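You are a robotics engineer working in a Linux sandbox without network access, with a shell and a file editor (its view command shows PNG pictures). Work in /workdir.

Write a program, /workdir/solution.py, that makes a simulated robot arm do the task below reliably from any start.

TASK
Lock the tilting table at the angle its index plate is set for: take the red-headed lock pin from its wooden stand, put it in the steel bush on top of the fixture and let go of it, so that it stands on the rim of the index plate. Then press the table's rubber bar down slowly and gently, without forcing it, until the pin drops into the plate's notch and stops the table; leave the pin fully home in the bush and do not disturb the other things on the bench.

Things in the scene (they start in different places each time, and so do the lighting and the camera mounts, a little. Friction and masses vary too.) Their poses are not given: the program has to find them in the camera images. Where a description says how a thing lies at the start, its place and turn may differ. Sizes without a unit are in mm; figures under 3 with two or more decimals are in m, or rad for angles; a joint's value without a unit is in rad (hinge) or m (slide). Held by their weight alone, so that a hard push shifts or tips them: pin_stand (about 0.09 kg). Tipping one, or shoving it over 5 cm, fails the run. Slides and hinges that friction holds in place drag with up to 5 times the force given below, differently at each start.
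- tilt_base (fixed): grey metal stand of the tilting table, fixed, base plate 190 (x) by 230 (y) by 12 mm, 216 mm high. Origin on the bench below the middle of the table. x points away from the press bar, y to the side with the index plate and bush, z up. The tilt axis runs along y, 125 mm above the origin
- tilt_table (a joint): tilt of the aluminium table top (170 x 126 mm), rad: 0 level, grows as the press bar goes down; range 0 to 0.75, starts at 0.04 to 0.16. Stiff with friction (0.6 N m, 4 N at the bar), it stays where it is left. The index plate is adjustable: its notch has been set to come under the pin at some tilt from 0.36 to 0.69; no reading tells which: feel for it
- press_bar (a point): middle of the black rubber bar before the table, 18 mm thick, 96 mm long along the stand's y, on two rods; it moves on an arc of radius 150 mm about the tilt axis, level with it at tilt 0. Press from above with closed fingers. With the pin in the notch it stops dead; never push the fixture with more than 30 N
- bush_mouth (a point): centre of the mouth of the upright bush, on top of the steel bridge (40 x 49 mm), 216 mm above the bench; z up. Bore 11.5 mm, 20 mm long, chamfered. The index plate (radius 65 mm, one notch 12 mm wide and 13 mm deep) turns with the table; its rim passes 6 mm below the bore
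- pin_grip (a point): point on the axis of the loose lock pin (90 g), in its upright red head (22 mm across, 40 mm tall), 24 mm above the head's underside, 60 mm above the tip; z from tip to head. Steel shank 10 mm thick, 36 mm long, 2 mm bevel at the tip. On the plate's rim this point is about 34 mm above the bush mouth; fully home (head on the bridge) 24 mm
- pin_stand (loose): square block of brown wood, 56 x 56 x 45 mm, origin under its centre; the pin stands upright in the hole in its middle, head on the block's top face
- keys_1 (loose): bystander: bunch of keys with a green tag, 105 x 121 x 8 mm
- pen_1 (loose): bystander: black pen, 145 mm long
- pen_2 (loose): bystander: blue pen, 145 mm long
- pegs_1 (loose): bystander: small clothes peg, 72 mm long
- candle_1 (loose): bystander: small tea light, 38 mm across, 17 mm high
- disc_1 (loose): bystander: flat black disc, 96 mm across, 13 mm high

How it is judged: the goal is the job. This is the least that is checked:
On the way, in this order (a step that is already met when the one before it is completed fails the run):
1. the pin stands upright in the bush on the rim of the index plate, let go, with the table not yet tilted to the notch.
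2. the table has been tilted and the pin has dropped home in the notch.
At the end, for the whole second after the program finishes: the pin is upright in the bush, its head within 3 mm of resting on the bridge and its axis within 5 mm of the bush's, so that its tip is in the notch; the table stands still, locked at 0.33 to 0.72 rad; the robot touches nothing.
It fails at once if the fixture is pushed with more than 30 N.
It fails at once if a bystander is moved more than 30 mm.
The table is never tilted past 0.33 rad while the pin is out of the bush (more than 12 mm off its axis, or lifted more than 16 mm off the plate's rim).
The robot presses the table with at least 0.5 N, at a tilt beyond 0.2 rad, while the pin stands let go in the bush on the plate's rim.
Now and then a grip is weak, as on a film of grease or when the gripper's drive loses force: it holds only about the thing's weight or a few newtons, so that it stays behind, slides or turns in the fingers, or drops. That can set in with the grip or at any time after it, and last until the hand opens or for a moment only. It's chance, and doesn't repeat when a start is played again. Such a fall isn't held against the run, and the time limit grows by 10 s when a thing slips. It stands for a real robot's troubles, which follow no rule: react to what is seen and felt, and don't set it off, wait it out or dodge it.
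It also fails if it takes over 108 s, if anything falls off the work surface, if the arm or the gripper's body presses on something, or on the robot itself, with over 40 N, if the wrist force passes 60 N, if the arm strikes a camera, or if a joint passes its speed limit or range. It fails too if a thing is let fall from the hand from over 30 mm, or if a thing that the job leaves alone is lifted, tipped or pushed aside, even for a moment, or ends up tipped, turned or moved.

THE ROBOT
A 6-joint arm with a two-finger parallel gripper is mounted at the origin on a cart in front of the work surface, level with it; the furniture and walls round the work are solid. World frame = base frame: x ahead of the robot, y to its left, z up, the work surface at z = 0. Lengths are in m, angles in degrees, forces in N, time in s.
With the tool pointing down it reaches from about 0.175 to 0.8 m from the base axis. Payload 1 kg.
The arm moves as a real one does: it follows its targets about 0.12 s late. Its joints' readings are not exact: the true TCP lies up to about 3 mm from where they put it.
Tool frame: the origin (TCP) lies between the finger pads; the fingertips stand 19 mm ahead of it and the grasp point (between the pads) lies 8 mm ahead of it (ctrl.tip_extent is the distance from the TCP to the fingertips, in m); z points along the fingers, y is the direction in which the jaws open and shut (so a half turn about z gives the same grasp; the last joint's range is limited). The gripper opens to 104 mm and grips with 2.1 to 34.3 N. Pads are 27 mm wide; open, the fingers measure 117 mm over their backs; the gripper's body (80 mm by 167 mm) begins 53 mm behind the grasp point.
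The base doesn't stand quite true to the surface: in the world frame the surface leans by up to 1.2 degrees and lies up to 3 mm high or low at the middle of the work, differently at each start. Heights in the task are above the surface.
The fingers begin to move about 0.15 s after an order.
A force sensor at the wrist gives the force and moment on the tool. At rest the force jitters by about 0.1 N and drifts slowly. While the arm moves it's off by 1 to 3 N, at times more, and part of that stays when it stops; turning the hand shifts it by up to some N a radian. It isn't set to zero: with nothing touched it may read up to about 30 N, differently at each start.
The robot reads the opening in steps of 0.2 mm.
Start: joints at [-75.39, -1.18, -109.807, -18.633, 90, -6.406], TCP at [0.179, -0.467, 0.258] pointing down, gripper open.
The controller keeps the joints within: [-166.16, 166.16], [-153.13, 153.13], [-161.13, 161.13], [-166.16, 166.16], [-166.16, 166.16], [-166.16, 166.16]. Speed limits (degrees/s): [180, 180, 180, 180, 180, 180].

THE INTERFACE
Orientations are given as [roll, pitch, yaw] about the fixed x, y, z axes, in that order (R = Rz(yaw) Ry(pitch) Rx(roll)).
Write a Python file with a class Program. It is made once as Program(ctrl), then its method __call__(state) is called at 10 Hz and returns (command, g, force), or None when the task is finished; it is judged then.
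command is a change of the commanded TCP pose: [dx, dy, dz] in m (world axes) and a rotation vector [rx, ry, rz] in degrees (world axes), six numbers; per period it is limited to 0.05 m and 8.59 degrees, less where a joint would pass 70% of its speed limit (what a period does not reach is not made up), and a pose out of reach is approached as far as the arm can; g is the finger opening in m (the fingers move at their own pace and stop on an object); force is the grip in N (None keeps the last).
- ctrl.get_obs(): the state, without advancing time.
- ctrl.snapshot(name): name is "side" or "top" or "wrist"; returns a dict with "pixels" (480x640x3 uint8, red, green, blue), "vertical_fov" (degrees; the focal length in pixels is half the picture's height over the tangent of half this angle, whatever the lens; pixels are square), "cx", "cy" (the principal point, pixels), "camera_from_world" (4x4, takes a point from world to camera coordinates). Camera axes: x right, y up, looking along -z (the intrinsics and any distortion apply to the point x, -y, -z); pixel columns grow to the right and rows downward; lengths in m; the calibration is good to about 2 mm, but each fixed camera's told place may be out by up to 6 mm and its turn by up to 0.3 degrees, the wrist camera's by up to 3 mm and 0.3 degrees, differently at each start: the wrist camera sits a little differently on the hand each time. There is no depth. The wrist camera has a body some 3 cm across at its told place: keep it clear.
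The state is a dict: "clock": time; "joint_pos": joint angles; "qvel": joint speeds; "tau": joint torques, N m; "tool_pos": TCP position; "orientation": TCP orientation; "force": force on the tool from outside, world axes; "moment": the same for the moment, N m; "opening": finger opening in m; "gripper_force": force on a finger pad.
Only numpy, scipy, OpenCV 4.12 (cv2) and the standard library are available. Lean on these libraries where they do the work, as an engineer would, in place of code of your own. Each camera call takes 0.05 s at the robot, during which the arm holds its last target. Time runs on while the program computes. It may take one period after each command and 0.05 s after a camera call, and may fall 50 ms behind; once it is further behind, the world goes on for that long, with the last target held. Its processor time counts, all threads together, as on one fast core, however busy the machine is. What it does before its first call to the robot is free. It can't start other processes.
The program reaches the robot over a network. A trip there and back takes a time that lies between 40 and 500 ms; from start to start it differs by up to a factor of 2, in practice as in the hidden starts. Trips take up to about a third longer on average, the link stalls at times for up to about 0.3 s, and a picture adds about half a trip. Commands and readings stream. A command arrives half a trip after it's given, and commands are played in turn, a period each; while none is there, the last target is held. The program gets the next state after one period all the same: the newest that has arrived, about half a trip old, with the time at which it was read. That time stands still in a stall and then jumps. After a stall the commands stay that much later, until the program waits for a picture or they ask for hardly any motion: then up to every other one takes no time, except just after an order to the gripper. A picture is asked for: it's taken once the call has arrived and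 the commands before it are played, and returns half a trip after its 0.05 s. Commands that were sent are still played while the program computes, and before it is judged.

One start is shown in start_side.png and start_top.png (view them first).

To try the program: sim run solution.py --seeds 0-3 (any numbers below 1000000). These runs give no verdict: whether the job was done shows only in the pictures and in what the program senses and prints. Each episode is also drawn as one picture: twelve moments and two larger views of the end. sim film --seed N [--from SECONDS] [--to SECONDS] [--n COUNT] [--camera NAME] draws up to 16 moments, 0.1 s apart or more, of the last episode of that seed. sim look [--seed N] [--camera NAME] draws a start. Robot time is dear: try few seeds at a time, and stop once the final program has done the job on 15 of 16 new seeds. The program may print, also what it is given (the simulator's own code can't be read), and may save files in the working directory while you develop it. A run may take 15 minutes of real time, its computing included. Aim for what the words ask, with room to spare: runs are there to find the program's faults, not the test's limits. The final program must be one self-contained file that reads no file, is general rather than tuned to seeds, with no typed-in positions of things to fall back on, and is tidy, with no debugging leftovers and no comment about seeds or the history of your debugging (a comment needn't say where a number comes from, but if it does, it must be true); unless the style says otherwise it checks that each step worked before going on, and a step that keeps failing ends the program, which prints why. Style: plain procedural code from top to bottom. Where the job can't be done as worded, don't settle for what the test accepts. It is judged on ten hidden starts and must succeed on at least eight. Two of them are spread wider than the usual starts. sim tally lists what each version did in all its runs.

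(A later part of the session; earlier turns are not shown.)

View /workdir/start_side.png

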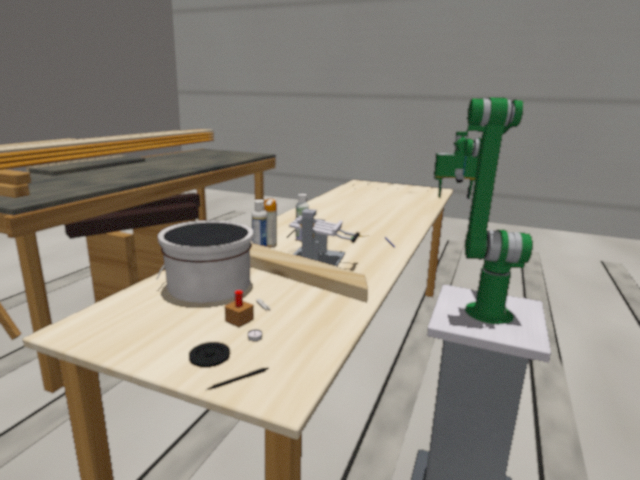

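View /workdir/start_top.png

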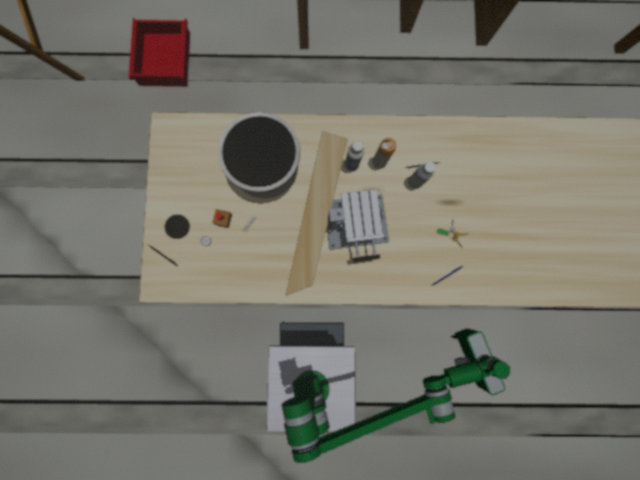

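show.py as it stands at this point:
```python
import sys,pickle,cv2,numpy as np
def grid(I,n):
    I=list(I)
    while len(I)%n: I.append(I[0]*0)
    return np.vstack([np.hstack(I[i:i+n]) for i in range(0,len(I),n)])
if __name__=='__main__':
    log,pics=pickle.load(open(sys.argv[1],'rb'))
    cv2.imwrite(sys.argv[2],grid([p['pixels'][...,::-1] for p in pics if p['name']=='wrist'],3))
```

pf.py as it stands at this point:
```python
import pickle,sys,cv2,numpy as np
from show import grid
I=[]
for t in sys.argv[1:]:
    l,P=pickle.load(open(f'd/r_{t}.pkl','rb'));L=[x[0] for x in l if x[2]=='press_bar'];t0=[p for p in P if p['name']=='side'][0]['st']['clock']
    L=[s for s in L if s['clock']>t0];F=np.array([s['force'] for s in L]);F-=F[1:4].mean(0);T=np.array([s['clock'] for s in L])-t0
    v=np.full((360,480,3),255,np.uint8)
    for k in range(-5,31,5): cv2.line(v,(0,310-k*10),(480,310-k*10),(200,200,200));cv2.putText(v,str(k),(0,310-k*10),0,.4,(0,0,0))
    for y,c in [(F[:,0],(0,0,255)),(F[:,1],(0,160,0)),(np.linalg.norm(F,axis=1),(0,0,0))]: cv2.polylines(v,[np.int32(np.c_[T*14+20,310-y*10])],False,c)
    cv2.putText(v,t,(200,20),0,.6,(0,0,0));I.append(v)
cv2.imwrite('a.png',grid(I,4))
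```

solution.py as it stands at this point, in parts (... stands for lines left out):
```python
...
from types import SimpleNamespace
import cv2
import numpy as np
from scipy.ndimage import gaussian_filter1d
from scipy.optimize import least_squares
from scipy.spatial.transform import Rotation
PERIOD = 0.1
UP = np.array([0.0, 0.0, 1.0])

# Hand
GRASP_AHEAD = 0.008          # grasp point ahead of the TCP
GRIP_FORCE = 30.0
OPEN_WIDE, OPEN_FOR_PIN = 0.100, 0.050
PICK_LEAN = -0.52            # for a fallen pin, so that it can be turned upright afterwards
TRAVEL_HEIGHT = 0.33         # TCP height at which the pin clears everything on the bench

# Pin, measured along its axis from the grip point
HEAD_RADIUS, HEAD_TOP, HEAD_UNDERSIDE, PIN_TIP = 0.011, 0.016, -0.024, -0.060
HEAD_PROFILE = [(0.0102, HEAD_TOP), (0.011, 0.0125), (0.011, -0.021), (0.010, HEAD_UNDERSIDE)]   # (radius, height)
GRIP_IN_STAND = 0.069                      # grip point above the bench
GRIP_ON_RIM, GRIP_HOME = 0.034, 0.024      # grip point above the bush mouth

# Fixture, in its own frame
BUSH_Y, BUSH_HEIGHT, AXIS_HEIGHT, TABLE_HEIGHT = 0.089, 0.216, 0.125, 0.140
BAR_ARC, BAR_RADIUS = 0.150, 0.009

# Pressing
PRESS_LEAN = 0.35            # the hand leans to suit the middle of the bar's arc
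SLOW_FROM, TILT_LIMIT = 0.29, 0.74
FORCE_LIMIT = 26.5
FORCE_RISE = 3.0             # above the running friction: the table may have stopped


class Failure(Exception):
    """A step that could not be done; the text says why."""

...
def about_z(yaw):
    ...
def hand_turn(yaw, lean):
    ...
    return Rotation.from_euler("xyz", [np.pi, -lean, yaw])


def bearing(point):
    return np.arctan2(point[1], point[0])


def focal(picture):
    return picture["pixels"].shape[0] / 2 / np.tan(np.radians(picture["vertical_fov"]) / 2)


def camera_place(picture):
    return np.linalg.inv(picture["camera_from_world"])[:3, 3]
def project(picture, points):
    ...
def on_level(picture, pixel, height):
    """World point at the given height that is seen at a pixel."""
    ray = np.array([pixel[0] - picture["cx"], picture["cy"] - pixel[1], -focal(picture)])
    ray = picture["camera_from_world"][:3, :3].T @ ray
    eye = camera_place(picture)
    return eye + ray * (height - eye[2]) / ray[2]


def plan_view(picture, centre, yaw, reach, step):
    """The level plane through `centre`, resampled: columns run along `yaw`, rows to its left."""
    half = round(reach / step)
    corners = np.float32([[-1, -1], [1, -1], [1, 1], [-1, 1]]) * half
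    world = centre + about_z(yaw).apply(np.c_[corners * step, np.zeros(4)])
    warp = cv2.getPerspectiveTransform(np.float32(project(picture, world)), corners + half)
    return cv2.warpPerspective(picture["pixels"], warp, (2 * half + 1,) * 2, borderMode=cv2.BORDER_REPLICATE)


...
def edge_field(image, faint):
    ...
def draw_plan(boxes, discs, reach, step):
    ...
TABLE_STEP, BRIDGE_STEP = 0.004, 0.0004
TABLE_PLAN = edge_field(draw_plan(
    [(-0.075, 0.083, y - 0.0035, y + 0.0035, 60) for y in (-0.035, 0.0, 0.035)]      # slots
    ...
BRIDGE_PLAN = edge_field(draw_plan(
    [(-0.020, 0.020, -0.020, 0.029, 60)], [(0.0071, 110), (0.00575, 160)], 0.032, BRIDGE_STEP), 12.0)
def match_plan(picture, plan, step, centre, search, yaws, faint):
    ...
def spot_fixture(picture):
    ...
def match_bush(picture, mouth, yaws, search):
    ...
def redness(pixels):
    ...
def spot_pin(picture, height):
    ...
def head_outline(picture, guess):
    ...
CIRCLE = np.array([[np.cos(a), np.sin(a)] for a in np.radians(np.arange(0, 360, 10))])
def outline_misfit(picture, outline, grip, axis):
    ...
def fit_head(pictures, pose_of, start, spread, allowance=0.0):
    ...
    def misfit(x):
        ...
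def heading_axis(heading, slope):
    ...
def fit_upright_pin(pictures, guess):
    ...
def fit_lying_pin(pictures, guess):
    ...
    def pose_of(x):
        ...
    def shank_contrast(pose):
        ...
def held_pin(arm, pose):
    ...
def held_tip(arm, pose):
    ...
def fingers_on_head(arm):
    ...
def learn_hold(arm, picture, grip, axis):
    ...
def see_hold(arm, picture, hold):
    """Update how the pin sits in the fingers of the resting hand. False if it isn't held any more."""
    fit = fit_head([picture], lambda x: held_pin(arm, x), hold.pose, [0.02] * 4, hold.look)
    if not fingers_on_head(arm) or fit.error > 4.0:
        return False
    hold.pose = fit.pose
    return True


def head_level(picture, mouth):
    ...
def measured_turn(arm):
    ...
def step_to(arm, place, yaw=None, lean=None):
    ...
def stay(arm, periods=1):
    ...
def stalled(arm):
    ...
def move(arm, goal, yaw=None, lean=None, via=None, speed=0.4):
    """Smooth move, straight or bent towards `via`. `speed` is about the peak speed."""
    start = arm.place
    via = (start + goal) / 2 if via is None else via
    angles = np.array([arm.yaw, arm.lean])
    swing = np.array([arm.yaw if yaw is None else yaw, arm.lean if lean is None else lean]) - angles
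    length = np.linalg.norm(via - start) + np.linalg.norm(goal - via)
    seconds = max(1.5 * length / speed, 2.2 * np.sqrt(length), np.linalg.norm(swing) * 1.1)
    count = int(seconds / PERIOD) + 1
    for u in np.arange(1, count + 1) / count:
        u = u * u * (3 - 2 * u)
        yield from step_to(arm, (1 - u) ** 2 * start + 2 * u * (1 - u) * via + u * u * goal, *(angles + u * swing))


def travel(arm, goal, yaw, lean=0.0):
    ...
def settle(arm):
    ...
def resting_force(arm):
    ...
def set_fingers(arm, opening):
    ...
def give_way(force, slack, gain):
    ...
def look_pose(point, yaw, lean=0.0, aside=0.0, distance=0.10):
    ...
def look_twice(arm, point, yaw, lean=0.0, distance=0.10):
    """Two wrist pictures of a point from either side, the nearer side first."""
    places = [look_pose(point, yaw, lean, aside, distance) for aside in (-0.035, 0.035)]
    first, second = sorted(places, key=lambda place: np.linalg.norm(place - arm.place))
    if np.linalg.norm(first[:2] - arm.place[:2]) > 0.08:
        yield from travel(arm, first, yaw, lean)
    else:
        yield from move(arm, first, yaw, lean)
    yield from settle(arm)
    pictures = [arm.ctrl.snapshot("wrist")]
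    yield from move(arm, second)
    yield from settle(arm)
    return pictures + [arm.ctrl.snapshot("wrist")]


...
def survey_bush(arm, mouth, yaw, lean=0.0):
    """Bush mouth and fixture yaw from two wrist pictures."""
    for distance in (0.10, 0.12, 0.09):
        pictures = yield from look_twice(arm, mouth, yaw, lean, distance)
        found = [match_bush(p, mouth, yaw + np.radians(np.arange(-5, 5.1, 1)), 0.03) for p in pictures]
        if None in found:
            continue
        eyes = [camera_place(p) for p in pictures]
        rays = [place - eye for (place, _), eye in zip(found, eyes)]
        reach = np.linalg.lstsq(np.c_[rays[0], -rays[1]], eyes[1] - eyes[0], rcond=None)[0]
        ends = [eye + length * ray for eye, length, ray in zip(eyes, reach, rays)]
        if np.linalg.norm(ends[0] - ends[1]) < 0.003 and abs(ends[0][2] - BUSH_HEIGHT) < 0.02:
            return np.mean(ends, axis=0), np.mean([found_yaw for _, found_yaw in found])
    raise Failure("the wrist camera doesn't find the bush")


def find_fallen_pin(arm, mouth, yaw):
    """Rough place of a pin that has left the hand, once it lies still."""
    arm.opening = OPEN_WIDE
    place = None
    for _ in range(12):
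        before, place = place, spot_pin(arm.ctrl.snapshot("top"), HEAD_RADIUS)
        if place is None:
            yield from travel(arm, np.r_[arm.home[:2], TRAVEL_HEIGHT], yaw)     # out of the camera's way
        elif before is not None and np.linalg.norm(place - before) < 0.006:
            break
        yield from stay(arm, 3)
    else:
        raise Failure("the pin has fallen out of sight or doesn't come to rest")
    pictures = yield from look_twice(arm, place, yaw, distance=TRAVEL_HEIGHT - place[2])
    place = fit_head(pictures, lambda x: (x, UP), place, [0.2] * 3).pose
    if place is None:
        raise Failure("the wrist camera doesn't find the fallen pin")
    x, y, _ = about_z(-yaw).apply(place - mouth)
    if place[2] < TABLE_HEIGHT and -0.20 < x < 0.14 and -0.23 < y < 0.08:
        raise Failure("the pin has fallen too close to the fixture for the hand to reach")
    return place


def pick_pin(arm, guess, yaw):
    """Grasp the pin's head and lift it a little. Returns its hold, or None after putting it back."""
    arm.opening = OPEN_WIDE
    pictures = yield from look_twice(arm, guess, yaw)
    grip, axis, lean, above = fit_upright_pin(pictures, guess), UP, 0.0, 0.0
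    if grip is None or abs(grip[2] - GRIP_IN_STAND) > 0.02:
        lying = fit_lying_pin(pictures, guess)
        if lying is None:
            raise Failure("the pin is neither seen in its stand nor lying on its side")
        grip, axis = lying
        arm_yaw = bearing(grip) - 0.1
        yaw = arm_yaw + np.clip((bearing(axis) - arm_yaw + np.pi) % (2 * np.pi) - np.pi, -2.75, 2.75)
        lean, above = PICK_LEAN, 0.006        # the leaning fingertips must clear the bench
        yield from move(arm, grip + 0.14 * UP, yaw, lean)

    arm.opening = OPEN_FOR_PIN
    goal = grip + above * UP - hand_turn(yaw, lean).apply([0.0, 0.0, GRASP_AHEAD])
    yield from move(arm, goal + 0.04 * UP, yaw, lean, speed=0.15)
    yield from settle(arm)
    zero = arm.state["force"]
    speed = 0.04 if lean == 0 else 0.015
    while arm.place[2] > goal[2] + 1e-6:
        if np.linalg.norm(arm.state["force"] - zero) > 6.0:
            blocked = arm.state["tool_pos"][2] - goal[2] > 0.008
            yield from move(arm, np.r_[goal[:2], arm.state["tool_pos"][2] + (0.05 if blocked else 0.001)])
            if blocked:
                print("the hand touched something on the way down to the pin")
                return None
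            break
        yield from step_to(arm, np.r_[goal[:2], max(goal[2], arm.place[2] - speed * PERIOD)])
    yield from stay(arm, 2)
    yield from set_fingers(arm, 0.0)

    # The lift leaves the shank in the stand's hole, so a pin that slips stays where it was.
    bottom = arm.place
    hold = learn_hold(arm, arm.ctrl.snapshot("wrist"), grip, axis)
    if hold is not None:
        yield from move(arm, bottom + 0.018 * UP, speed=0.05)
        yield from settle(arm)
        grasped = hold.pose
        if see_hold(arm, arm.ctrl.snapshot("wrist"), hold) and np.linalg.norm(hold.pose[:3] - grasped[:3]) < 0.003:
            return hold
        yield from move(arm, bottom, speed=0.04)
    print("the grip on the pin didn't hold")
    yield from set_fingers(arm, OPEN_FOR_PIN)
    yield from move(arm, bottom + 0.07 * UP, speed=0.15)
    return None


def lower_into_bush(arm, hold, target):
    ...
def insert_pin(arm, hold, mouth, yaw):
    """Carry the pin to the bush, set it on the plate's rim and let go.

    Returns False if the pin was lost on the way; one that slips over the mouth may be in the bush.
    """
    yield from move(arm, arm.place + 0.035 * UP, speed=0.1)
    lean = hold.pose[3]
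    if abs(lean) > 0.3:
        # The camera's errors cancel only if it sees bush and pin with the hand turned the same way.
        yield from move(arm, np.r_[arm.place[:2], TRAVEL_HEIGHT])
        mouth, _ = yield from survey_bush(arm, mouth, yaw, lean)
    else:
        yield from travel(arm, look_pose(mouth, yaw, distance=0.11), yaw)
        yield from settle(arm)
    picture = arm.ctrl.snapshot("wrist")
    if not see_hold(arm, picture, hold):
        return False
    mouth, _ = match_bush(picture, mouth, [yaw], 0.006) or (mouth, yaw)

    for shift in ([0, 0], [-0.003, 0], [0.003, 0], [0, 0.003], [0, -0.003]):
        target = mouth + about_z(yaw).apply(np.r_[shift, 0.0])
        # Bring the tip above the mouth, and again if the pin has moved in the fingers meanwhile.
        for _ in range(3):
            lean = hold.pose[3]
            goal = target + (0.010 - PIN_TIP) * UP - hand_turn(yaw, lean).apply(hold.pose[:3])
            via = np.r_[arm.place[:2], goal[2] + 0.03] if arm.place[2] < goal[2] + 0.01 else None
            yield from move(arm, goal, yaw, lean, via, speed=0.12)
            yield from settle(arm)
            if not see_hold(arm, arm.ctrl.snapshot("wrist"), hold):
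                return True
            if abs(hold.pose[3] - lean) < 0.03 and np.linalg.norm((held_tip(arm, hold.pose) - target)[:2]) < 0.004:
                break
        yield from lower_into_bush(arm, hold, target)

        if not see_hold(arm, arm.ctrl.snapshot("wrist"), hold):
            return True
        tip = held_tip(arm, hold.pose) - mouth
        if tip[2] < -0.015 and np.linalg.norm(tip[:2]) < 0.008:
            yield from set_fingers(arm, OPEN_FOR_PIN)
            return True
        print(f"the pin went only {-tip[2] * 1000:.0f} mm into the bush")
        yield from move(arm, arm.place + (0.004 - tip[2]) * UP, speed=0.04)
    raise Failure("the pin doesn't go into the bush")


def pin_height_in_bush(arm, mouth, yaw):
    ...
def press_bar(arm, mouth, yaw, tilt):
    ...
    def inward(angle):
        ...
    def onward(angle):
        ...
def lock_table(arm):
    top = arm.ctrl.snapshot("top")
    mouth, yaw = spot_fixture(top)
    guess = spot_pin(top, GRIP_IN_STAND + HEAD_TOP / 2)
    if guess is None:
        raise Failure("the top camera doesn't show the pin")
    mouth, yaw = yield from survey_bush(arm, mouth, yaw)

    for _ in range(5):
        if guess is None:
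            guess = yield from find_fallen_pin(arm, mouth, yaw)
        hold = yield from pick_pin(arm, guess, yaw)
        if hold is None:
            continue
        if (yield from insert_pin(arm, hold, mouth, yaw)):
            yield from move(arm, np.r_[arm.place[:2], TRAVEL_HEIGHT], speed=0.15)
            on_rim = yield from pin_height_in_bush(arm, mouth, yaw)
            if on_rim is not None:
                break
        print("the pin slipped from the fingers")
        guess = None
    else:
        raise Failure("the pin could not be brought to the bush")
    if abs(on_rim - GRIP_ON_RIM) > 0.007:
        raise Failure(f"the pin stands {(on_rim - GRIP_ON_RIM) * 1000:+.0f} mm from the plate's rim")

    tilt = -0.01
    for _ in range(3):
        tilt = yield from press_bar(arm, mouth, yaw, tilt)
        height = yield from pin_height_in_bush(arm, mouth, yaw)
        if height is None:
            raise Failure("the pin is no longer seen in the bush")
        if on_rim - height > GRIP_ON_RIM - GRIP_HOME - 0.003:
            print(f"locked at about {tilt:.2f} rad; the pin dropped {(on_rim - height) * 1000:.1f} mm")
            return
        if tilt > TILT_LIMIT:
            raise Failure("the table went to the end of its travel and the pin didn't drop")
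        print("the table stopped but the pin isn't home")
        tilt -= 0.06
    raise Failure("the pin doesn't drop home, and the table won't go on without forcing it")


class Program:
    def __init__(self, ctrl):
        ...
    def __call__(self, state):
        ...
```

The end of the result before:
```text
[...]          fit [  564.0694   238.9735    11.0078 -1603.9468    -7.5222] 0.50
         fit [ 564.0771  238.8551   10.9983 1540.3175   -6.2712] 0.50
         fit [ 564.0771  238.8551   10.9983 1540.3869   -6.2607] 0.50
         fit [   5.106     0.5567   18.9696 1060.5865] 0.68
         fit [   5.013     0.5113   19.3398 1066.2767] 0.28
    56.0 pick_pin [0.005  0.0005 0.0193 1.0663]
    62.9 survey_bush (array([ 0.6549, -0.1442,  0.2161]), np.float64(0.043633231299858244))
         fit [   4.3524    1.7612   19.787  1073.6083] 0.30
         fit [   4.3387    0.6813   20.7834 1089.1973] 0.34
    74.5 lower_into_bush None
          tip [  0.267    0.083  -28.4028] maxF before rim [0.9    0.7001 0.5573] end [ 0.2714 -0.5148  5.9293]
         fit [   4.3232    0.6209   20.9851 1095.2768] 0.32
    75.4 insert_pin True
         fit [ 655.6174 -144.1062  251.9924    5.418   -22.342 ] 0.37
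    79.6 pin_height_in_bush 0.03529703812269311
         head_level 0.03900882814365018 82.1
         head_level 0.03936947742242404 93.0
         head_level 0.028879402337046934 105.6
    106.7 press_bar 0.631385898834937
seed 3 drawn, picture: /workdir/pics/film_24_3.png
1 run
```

```bash
cd /workdir; sim film --seed 3 --from 27 --to 76 --n 16; sim film --seed 3 --from 28 --to 56 --n 12 --camera wrist
```

```text
picture: /workdir/pics/part_0_3.png
picture: /workdir/pics/part_1_3.png
```

View /workdir/pics/part_0_3.png

View /workdir/pics/part_1_3.png

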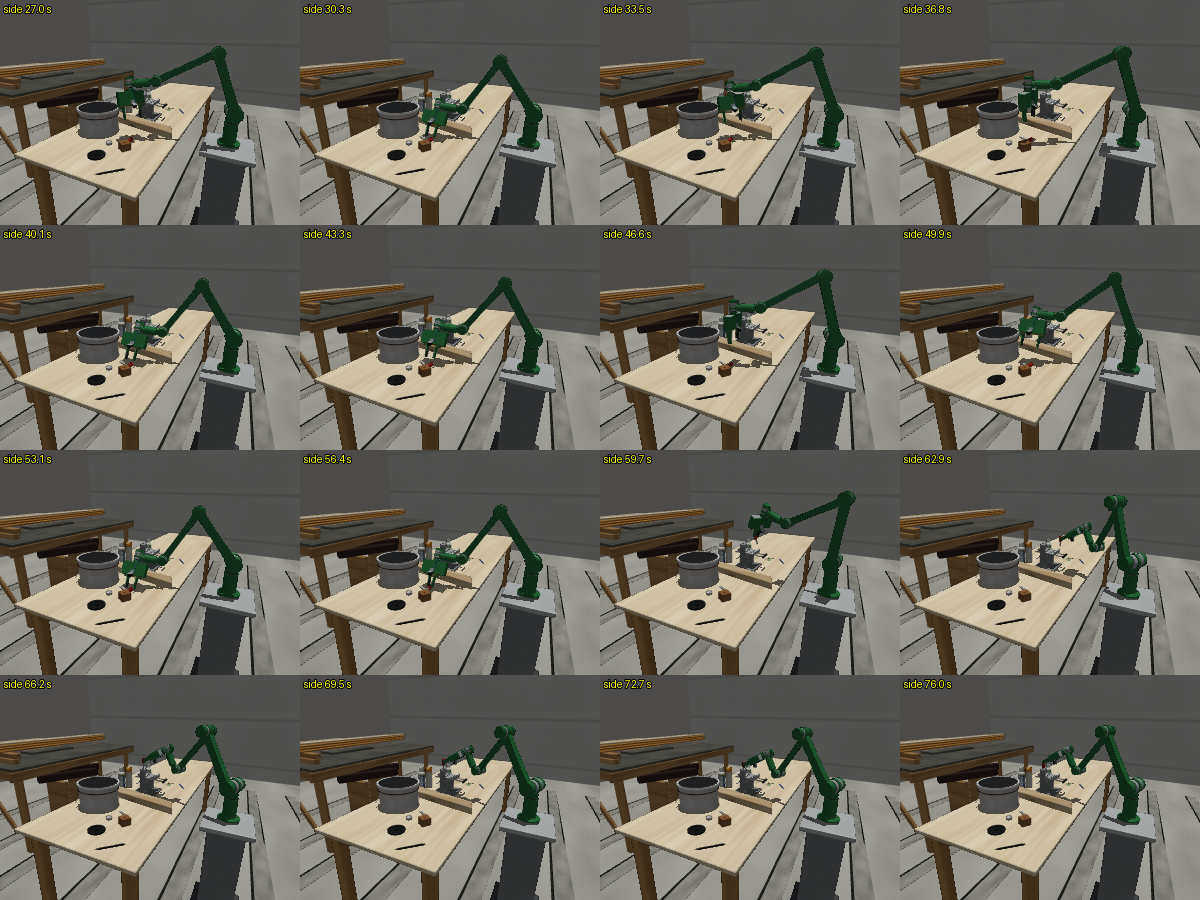

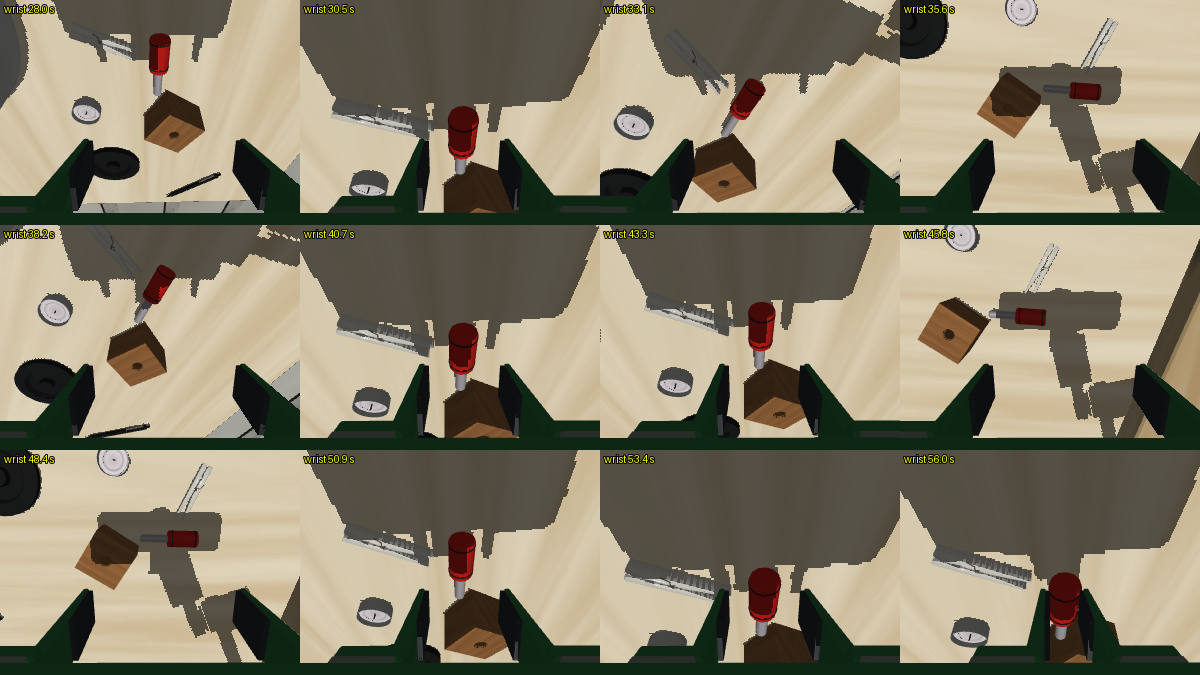

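```bash
cd /workdir; python3 - <<'E'
s=open('solution.py').read()
def sub(a,b):
    global s
    assert a in s,a
    s=s.replace(a,b)
def rep(a,b,new):
    global s
    i=s.index(a);j=s.index(b,i);s=s[:i]+new+s[j:]
sub('def plan_view','''def triangulate(pictures, sighted):
    """Where two cameras' lines of sight through the given points meet, and by how much they miss."""
    eyes = np.array([camera_place(picture) for picture in pictures])
    rays = np.array(sighted) - eyes
    lengths = np.linalg.lstsq(np.c_[rays[0], -rays[1]], eyes[1] - eyes[0], rcond=None)[0]
    ends = eyes + lengths[:, None] * rays
    return ends.mean(axis=0), np.linalg.norm(ends[0] - ends[1])


def plan_view''')
rep('        eyes = [camera_place(p) for p in pictures]','    raise Failure("the wrist camera doesn\'t find the bush")','''        places, yaws = zip(*found)
        place, gap = triangulate(pictures, places)
        if gap < 0.003 and abs(place[2] - BUSH_HEIGHT) < 0.02:
            return place, np.mean(yaws)
''')
rep('    place = fit_head(pictures, lambda x: (x, UP), place','    x, y, _ = about_z','''    outlines = [head_outline(picture, place) for picture in pictures]
    if any(outline is None for outline in outlines):
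        raise Failure("the wrist camera doesn't find the fallen pin")
    place, _ = triangulate(pictures, [on_level(p, o.mean(axis=0), 0.0) for p, o in zip(pictures, outlines)])
''')
sub("grip, axis, lean, above = fit_upright_pin(pictures, guess), UP, 0.0, 0.0\n","grip, axis, lean, above = fit_upright_pin(pictures, guess), UP, 0.0, 0.0\n    opening = OPEN_FOR_PIN\n")
sub("        yield from move(arm, grip + 0.14 * UP, yaw, lean)\n\n    arm.opening = OPEN_FOR_PIN\n","        opening = 0.032 + 0.05 * abs(np.sin(yaw - bearing(axis)))     # narrow, to spare what lies beside it\n        yield from move(arm, grip + 0.14 * UP, yaw, lean)\n\n    arm.opening = opening\n")
sub("    yield from set_fingers(arm, OPEN_FOR_PIN)\n    yield from move(arm, bottom + 0.07","    yield from set_fingers(arm, opening)\n    yield from move(arm, bottom + 0.07")
sub("goal[2] > 0.008","goal[2] > 0.011")
sub("np.linalg.norm(swing) * 1.1","np.linalg.norm(swing) * 1.3")
open('solution.py','w').write(s)
E
for a in "6 22" "7 27" "11 6"; do set -- $a; (cat solution.py dbg.py inj.py; echo N0=$2) > t.py; sim run t.py --seeds $1 | grep -v -e '^ *match' ; done
```

```text
seed 6: ran (21.36 s, 0.36 s of it while the program computed)
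  peaks (forces smoothed over 0.04 s; joint_speed as a share of its limit): {'wrist_N': 1.78, 'joint_speed': 0.27}
  printed:
    tag 8448
    4.3 survey_bush (array([ 0.6216, -0.1355,  0.221 ]), np.float64(-0.08726646259971647))
         fit [602.3035 273.2249  74.4722   3.1554   8.5632] 0.45
         fit [-0.0768  1.3692  7.7699 -1.2283] 0.58
         fit [ 0.1282  1.3491  7.5823 -4.7749] 0.26
    12.8 pick_pin [ 0.0001  0.0013  0.0076 -0.0048]
    INJECT [0.6013 0.1483 0.3017]
    INJECT [0.6014 0.1192 0.3125]
    INJECT [0.6013 0.0879 0.3209]
         fit None inf
    16.6 insert_pin False
    the pin slipped from the fingers
    stopped: the pin has fallen too close to the fixture for the hand to reach
seed 6 drawn, picture: /workdir/pics/film_25_6.png
1 run
seed 7: ran (24.17 s, 0.35 s of it while the program computed)
  peaks (forces smoothed over 0.04 s; joint_speed as a share of its limit): {'wrist_N': 1.41, 'joint_speed': 0.29}
  printed:
    tag 4513
    4.8 survey_bush (array([ 0.6424, -0.057 ,  0.2191]), np.float64(-0.16580627893946132))
         fit [382.7095 466.5856  78.2685  11.8755 -29.7561] 0.32
         fit [ 0.2836 -0.4595  7.2395 -3.0621] 0.71
         fit [ 0.5396 -0.5177  6.7903  5.1911] 0.40
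    14.2 pick_pin [ 0.0005 -0.0005  0.0068  0.0052]
    INJECT [0.4688 0.2769 0.3092]
    INJECT [0.4831 0.2455 0.3155]
    INJECT [0.4981 0.2127 0.3207]
         fit None inf
    19.0 insert_pin False
    the pin slipped from the fingers
    stopped: the pin has fallen too close to the fixture for the hand to reach
seed 7 drawn, picture: /workdir/pics/film_26_7.png
1 run
seed 11: ran (71.09 s, 0.38 s of it while the program computed)
  peaks (forces smoothed over 0.04 s; joint_speed as a share of its limit): {'wrist_N': 11.44, 'joint_speed': 0.47}
  printed:
    tag 12613
    3.9 survey_bush (array([ 0.5725, -0.2158,  0.2159]), np.float64(-0.29670597283903605))
         fit [371.4983 375.056   63.2122 -13.3751 -10.3278] 0.50
         fit [-0.1015  1.344   7.3335 -4.5218] 0.76
         fit [ 0.0013  1.2639  7.3802 -8.7901] 0.49
    13.4 pick_pin [ 0.      0.0013  0.0074 -0.0088]
    INJECT [0.3718 0.3753 0.1051]
    INJECT [0.3723 0.3756 0.1138]
    INJECT [0.3723 0.3756 0.1202]
         fit None inf
    17.8 insert_pin False
    the pin slipped from the fingers
    23.4 find_fallen_pin [0.3709 0.3733 0.0651]
         fit [370.992  373.8936  63.1336 -15.1989 -11.8541] 0.55
         fit [-0.1095  1.2918  7.3332 -4.8484] 0.64
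         fit [ 0.2883  1.1843  6.8806 -6.3957] 0.40
    30.2 pick_pin [ 0.0003  0.0012  0.0069 -0.0064]
         fit [ 0.0024  1.3138  7.6103 -4.271 ] 0.27
         fit [0.0811 1.2843 7.3375 3.5224] 0.35
    43.6 lower_into_bush None
          tip [  0.3256  -0.229  -26.0008] maxF before rim [0.6782 0.7467 0.7357] end [-1.4059 -0.0694  5.649 ]
         fit [0.0035 1.2701 7.3402 4.214 ] 0.35
    44.5 insert_pin True
         fit [ 572.9037 -215.905   249.7351   -8.9033    2.9731] 0.50
    48.1 pin_height_in_bush 0.03388217873003868
         head_level 0.0331268331364784 50.6
         head_level 0.02255502984236555 64.3
    65.3 press_bar 0.4612543300468754
         fit [ 574.2775 -216.3082  240.6564    8.4851   68.0924] 0.45
    69.5 pin_height_in_bush 0.024803544037277553
    locked at about 0.46 rad; the pin dropped 9.1 mm
seed 11 drawn, picture: /workdir/pics/film_27_11.png
1 run
```

```bash
cd /workdir; python3 - <<'E'
import pickle,cv2,numpy as np,solution as S
from show import grid
I=[]
for t in (8448,4513):
    l,P=pickle.load(open(f'd/r_{t}.pkl','rb'));W=[p for p in P if p['name']=='wrist'];T=[p for p in P if p['name']=='top']
    I+=[p['pixels'][...,::-1] for p in [T[-1]]+W[-2:]]
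    g=S.spot_pin(T[-1],.011);print(S.triangulate(W[-2:],[S.on_level(p,S.head_outline(p,g).mean(0),0) for p in W[-2:]]))
cv2.imwrite('m.png',grid(I,3))
E
```

View /workdir/m.png

```text
(array([ 0.59782704, -0.08856752,  0.11538423]), np.float64(0.0006327299580008013))
(array([0.57722117, 0.0169281 , 0.07000567]), np.float64(0.000199872188302455))
```

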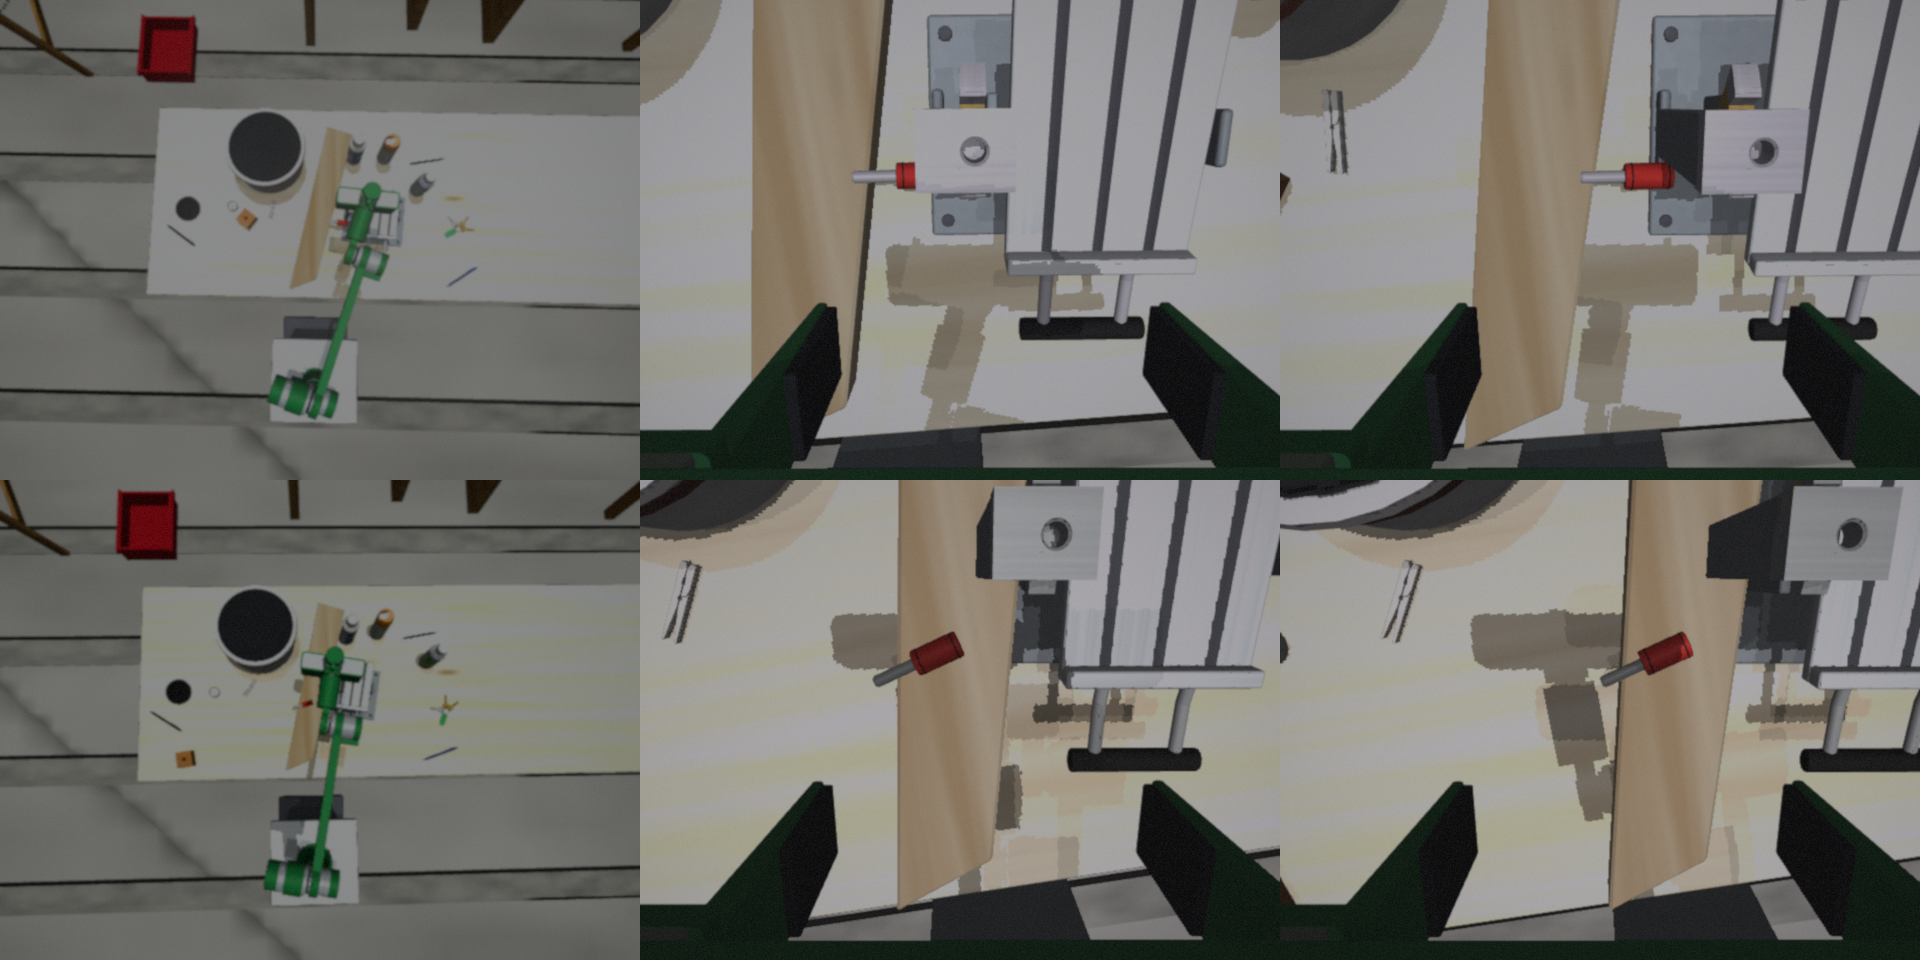

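```bash
cd /workdir; python3 - <<'E'
s=open('solution.py').read()
def sub(a,b):
    global s
    assert a in s,a
    s=s.replace(a,b)
def rep(a,b,new):
    global s
    i=s.index(a);j=s.index(b,i);s=s[:i]+new+s[j:]
sub("BAR_ARC, BAR_RADIUS = 0.150, 0.009\n","""BAR_ARC, BAR_RADIUS = 0.150, 0.009
FIXTURE_BLOCKS = [(-0.035, 0.035, 0.065, 0.120, 0.216),      # (x0, x1, y0, y1, top): bridge,
                  (-0.075, 0.075, 0.075, 0.105, 0.195),      # index plate,
                  (-0.090, 0.090, -0.085, 0.065, 0.165),     # table,
                  (-0.160, -0.090, -0.050, 0.050, 0.135)]    # bar
""")
sub("TRAVEL_HEIGHT =","""HAND_BULK = np.r_[np.mgrid[-0.04:0.04:9j, -0.084:0.084:15j, -0.19:-0.045:12j].reshape(3, -1).T,      # body
                  np.mgrid[0.055:0.095:3j, -0.03:0.01:3j, -0.15:-0.11:3j].reshape(3, -1).T]          # camera
TRAVEL_HEIGHT =""")
sub("def focal(",'''def clears_fixture(place, turn, mouth, yaw):
    """True if the hand's body and camera stay clear of the fixture at this TCP pose and above it."""
    x, y, z = (about_z(-yaw).apply(place + turn.apply(HAND_BULK) - mouth) + [0.0, BUSH_Y, BUSH_HEIGHT]).T
    room = 0.01
    return not any(np.any((x > x0 - room) & (x < x1 + room) & (y > y0 - room) & (y < y1 + room) & (z < top + room))
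                   for x0, x1, y0, y1, top in FIXTURE_BLOCKS)


def focal(''')
sub('''    if not fingers_on_head(arm) or fit.error > 4.0:
        return False
    hold.pose = fit.pose
    return True
''','''    if fit.error < 6.0:
        hold.pose = fit.pose
    return fingers_on_head(arm)
''')
sub("def find_fallen_pin(arm, mouth, yaw):","def find_fallen_pin(arm, yaw):")
rep('    place, _ = triangulate(pictures, [on_level','    yield from move(arm, goal + 0.04 * UP','''    return triangulate(pictures, [on_level(p, o.mean(axis=0), 0.0) for p, o in zip(pictures, outlines)])[0]


def measure_pin(arm, guess, mouth, yaw):
    """(grip point, axis) of the pin, standing in its stand or lying on its side near `guess`, or None."""
    arm.opening = OPEN_WIDE
    near = all(clears_fixture(look_pose(guess, yaw, aside=aside), hand_turn(yaw, 0.0), mouth, yaw)
               for aside in LOOK_ASIDE) and np.linalg.norm((guess - mouth)[:2]) > 0.15
    pictures = yield from look_twice(arm, guess, yaw, distance=0.10 if near else max(0.10, 0.26 - guess[2]))
    grip = fit_upright_pin(pictures, guess)
    if grip is not None and abs(grip[2] - GRIP_IN_STAND) < 0.025:
        return grip, UP
    return fit_lying_pin(pictures, guess)


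def pick_pin(arm, grip, axis, mouth, fixture_yaw):
    """Grasp the pin's head and lift it a little. Returns its hold, or None after putting it back."""
    upright = axis[2] > 0.9
    if upright:
        yaw, lean, opening, speed = fixture_yaw, 0.0, OPEN_FOR_PIN, 0.04
        goal = grip + GRASP_AHEAD * UP
    else:
        # Camera towards the head, as far as the last joint allows; the closing pads line the pin up.
        arm_yaw = bearing(grip) - 0.1
        yaw = arm_yaw + np.clip((bearing(axis) - arm_yaw + np.pi) % (2 * np.pi) - np.pi, -2.75, 2.75)
        lean, speed = PICK_LEAN, 0.015
        opening = 0.032 + 0.05 * abs(np.sin(yaw - bearing(axis)))      # narrow, to spare what lies beside it
        goal = grip + 0.006 * UP - hand_turn(yaw, lean).apply([0.0, 0.0, GRASP_AHEAD])
        if not clears_fixture(goal, hand_turn(yaw, lean), mouth, fixture_yaw):
            raise Failure("the pin has fallen too close to the fixture for the hand to reach")
        yield from move(arm, np.r_[goal[:2], max(arm.place[2], 0.22)], yaw, lean)

    arm.opening = opening
''')
sub("    speed = 0.04 if lean == 0 else 0.015\n","")
sub("goal + 0.04 * UP, yaw, lean, speed=0.15)","goal + 0.04 * UP, yaw, lean, speed=0.2)")
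sub("for aside in (-0.035, 0.035)]","for aside in LOOK_ASIDE]")
sub("TRAVEL_HEIGHT =","LOOK_ASIDE = (-0.035, 0.035)  # sideways offsets of a pair of wrist pictures\nTRAVEL_HEIGHT =")
rep("        if see_hold(arm, arm.ctrl.snapshot(\"wrist\"), hold) and np","        yield from move(arm, bottom, speed",'''        held = see_hold(arm, arm.ctrl.snapshot("wrist"), hold) and arm.state["gripper_force"] > GRIP_FORCE / 2
        if held and np.linalg.norm(hold.pose[:3] - grasped[:3]) < 0.003:
            return hold
''')
sub('''        if guess is None:
            guess = yield from find_fallen_pin(arm, mouth, yaw)
        hold = yield from pick_pin(arm, guess, yaw)
''','''        if guess is None:
            guess = yield from find_fallen_pin(arm, yaw)
        pin = yield from measure_pin(arm, guess, mouth, yaw)
        if pin is None:
            print("the pin is neither seen in its stand nor lying on its side")
            guess = None
            continue
        hold = yield from pick_pin(arm, *pin, mouth, yaw)
''')
open('solution.py','w').write(s)
E
cat > ct.py <<'E'
import pickle,glob,numpy as np,solution as S
from types import SimpleNamespace as N
np.set_printoptions(precision=1,suppress=True,linewidth=220)
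for t in (8408,323,5409):
    l,P=pickle.load(open(f'd/r_{t}.pkl','rb'));W=[p for p in P if p['name']=='wrist']
    g=S.fit_upright_pin(W[2:4],S.spot_pin(P[0],.077));h=S.learn_hold(N(state=W[4]['st']),W[4],g,S.UP);p0=h.pose.copy()
    for d in ([0,0,0,0],[0,0,-.02,0],[0,0,.012,0],[.005,0,-.01,.3],[0,0,0,-.4]):
        h.pose=p0+d;S.see_hold(N(state=W[6]['st']),W[6],h);print(t,d,(h.pose-p0)*1e3,'tipx %.1f'%(1e3*((h.pose-p0)[0]-.06*(h.pose-p0)[3])))
E
python3 ct.py; python3 pf.py 3712 323 8408 5409 12613 6577 4035 10419; for a in "13 12" "5 17"; do set -- $a; (cat solution.py dbg.py inj.py; echo N0=$2) > t.py; sim run t.py --seeds $1 | grep -v -e '^ *match' ; done
```

View /workdir/a.png

```text
8408 [0, 0, 0, 0] [-0.2 -0.1  0.6 -4.5] tipx 0.0
8408 [0, 0, -0.02, 0] [-0.2 -0.1  0.6 -4. ] tipx 0.0
8408 [0, 0, 0.012, 0] [-0.3 -0.1  0.7 -4.8] tipx 0.0
8408 [0.005, 0, -0.01, 0.3] [ 0.2 -0.2 -0.1  5.7] tipx -0.1
8408 [0, 0, 0, -0.4] [ -1.2   0.    2.1 -25.3] tipx 0.3
323 [0, 0, 0, 0] [-0.6  0.2  1.3 -9.3] tipx -0.1
323 [0, 0, -0.02, 0] [-0.6  0.2  1.2 -8.9] tipx -0.1
323 [0, 0, 0.012, 0] [-0.6  0.2  1.3 -9.7] tipx -0.1
323 [0.005, 0, -0.01, 0.3] [-0.2  0.2  0.7 -0.5] tipx -0.2
323 [0, 0, 0, -0.4] [ -2.    0.4   3.5 -39.3] tipx 0.4
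5409 [0, 0, 0, 0] [-0.1 -0.1  0.7  1.3] tipx -0.2
5409 [0, 0, -0.02, 0] [-0.1 -0.2  0.6  1.8] tipx -0.2
5409 [0, 0, 0.012, 0] [-0.1 -0.1  0.7  1. ] tipx -0.2
5409 [0.005, 0, -0.01, 0.3] [ 0.7 -0.2 -0.5 17.4] tipx -0.4
5409 [0, 0, 0, -0.4] [ -0.8  -0.1   1.7 -13.6] tipx 0.0
seed 13: ran (26.9 s, 0.47 s of it while the program computed)
  peaks (forces smoothed over 0.04 s; joint_speed as a share of its limit): {'wrist_N': 1.93, 'joint_speed': 0.28}
  printed:
    tag 4035
    4.9 survey_bush (array([ 0.6642, -0.0616,  0.2155]), np.float64(-0.148352986419518))
         fit [559.2283 216.1303  72.5016   0.2136  -0.3338] 0.57
         fit [-0.3079  1.945   7.6447 -0.7852] 0.64
         fit [0.2059 1.7918 6.8407 3.3321] 0.25
    13.6 pick_pin [0.0002 0.0018 0.0068 0.0033]
    INJECT [0.5591 0.2149 0.1528]
    INJECT [0.5597 0.2134 0.1691]
    INJECT [0.5608 0.2102 0.1884]
         fit None inf
    17.5 insert_pin False
    the pin slipped from the fingers
    21.4 find_fallen_pin [0.5653 0.1107 0.0158]
         fit [  564.1053   115.4265    13.0067 -1528.7706     0.2559] 0.61
         fit [  564.065    111.5642    12.7435 -1558.9749    12.7619] 0.56
         fit [ 564.0915  111.4561   12.7512 1583.5001  -19.1495] 0.54
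         fit [ 564.0914  111.4561   12.7513 1583.5678  -19.1632] 0.54
    stopped: the pin has fallen too close to the fixture for the hand to reach
seed 13 drawn, picture: /workdir/pics/film_28_13.png
1 run
seed 5: ran (24.08 s, 0.42 s of it while the program computed)
  peaks (forces smoothed over 0.04 s; joint_speed as a share of its limit): {'wrist_N': 1.66, 'joint_speed': 0.28}
  printed:
    tag 3712
    4.7 survey_bush (array([ 0.6579, -0.0686,  0.2131]), np.float64(-0.13089969389957473))
         fit [556.064  220.9313  72.0316  13.861   -4.553 ] 0.49
         fit [ 0.0076  1.16    7.6636 -0.6305] 0.58
         fit [ 0.4136  1.0511  7.0031 -1.3889] 0.24
    12.7 pick_pin [ 0.0004  0.0011  0.007  -0.0014]
    INJECT [0.5655 0.1869 0.252 ]
    INJECT [0.5698 0.1712 0.2702]
    INJECT [0.575  0.1521 0.2861]
         fit None inf
    16.3 insert_pin False
    the pin slipped from the fingers
    19.6 find_fallen_pin [0.6006 0.0144 0.0647]
         fit [  600.1651    17.5777    64.0435 -1042.9435   -16.748 ] 0.82
         fit [  599.5979    14.6654    58.8622 -1471.0363   -21.3081] 0.66
         fit [ 599.6042   14.5538   58.8583 1672.9741    5.2355] 0.66
         fit [ 599.6043   14.5539   58.8591 1673.081     5.2422] 0.66
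    stopped: the pin has fallen too close to the fixture for the hand to reach
seed 5 drawn, picture: /workdir/pics/film_29_5.png
1 run
```

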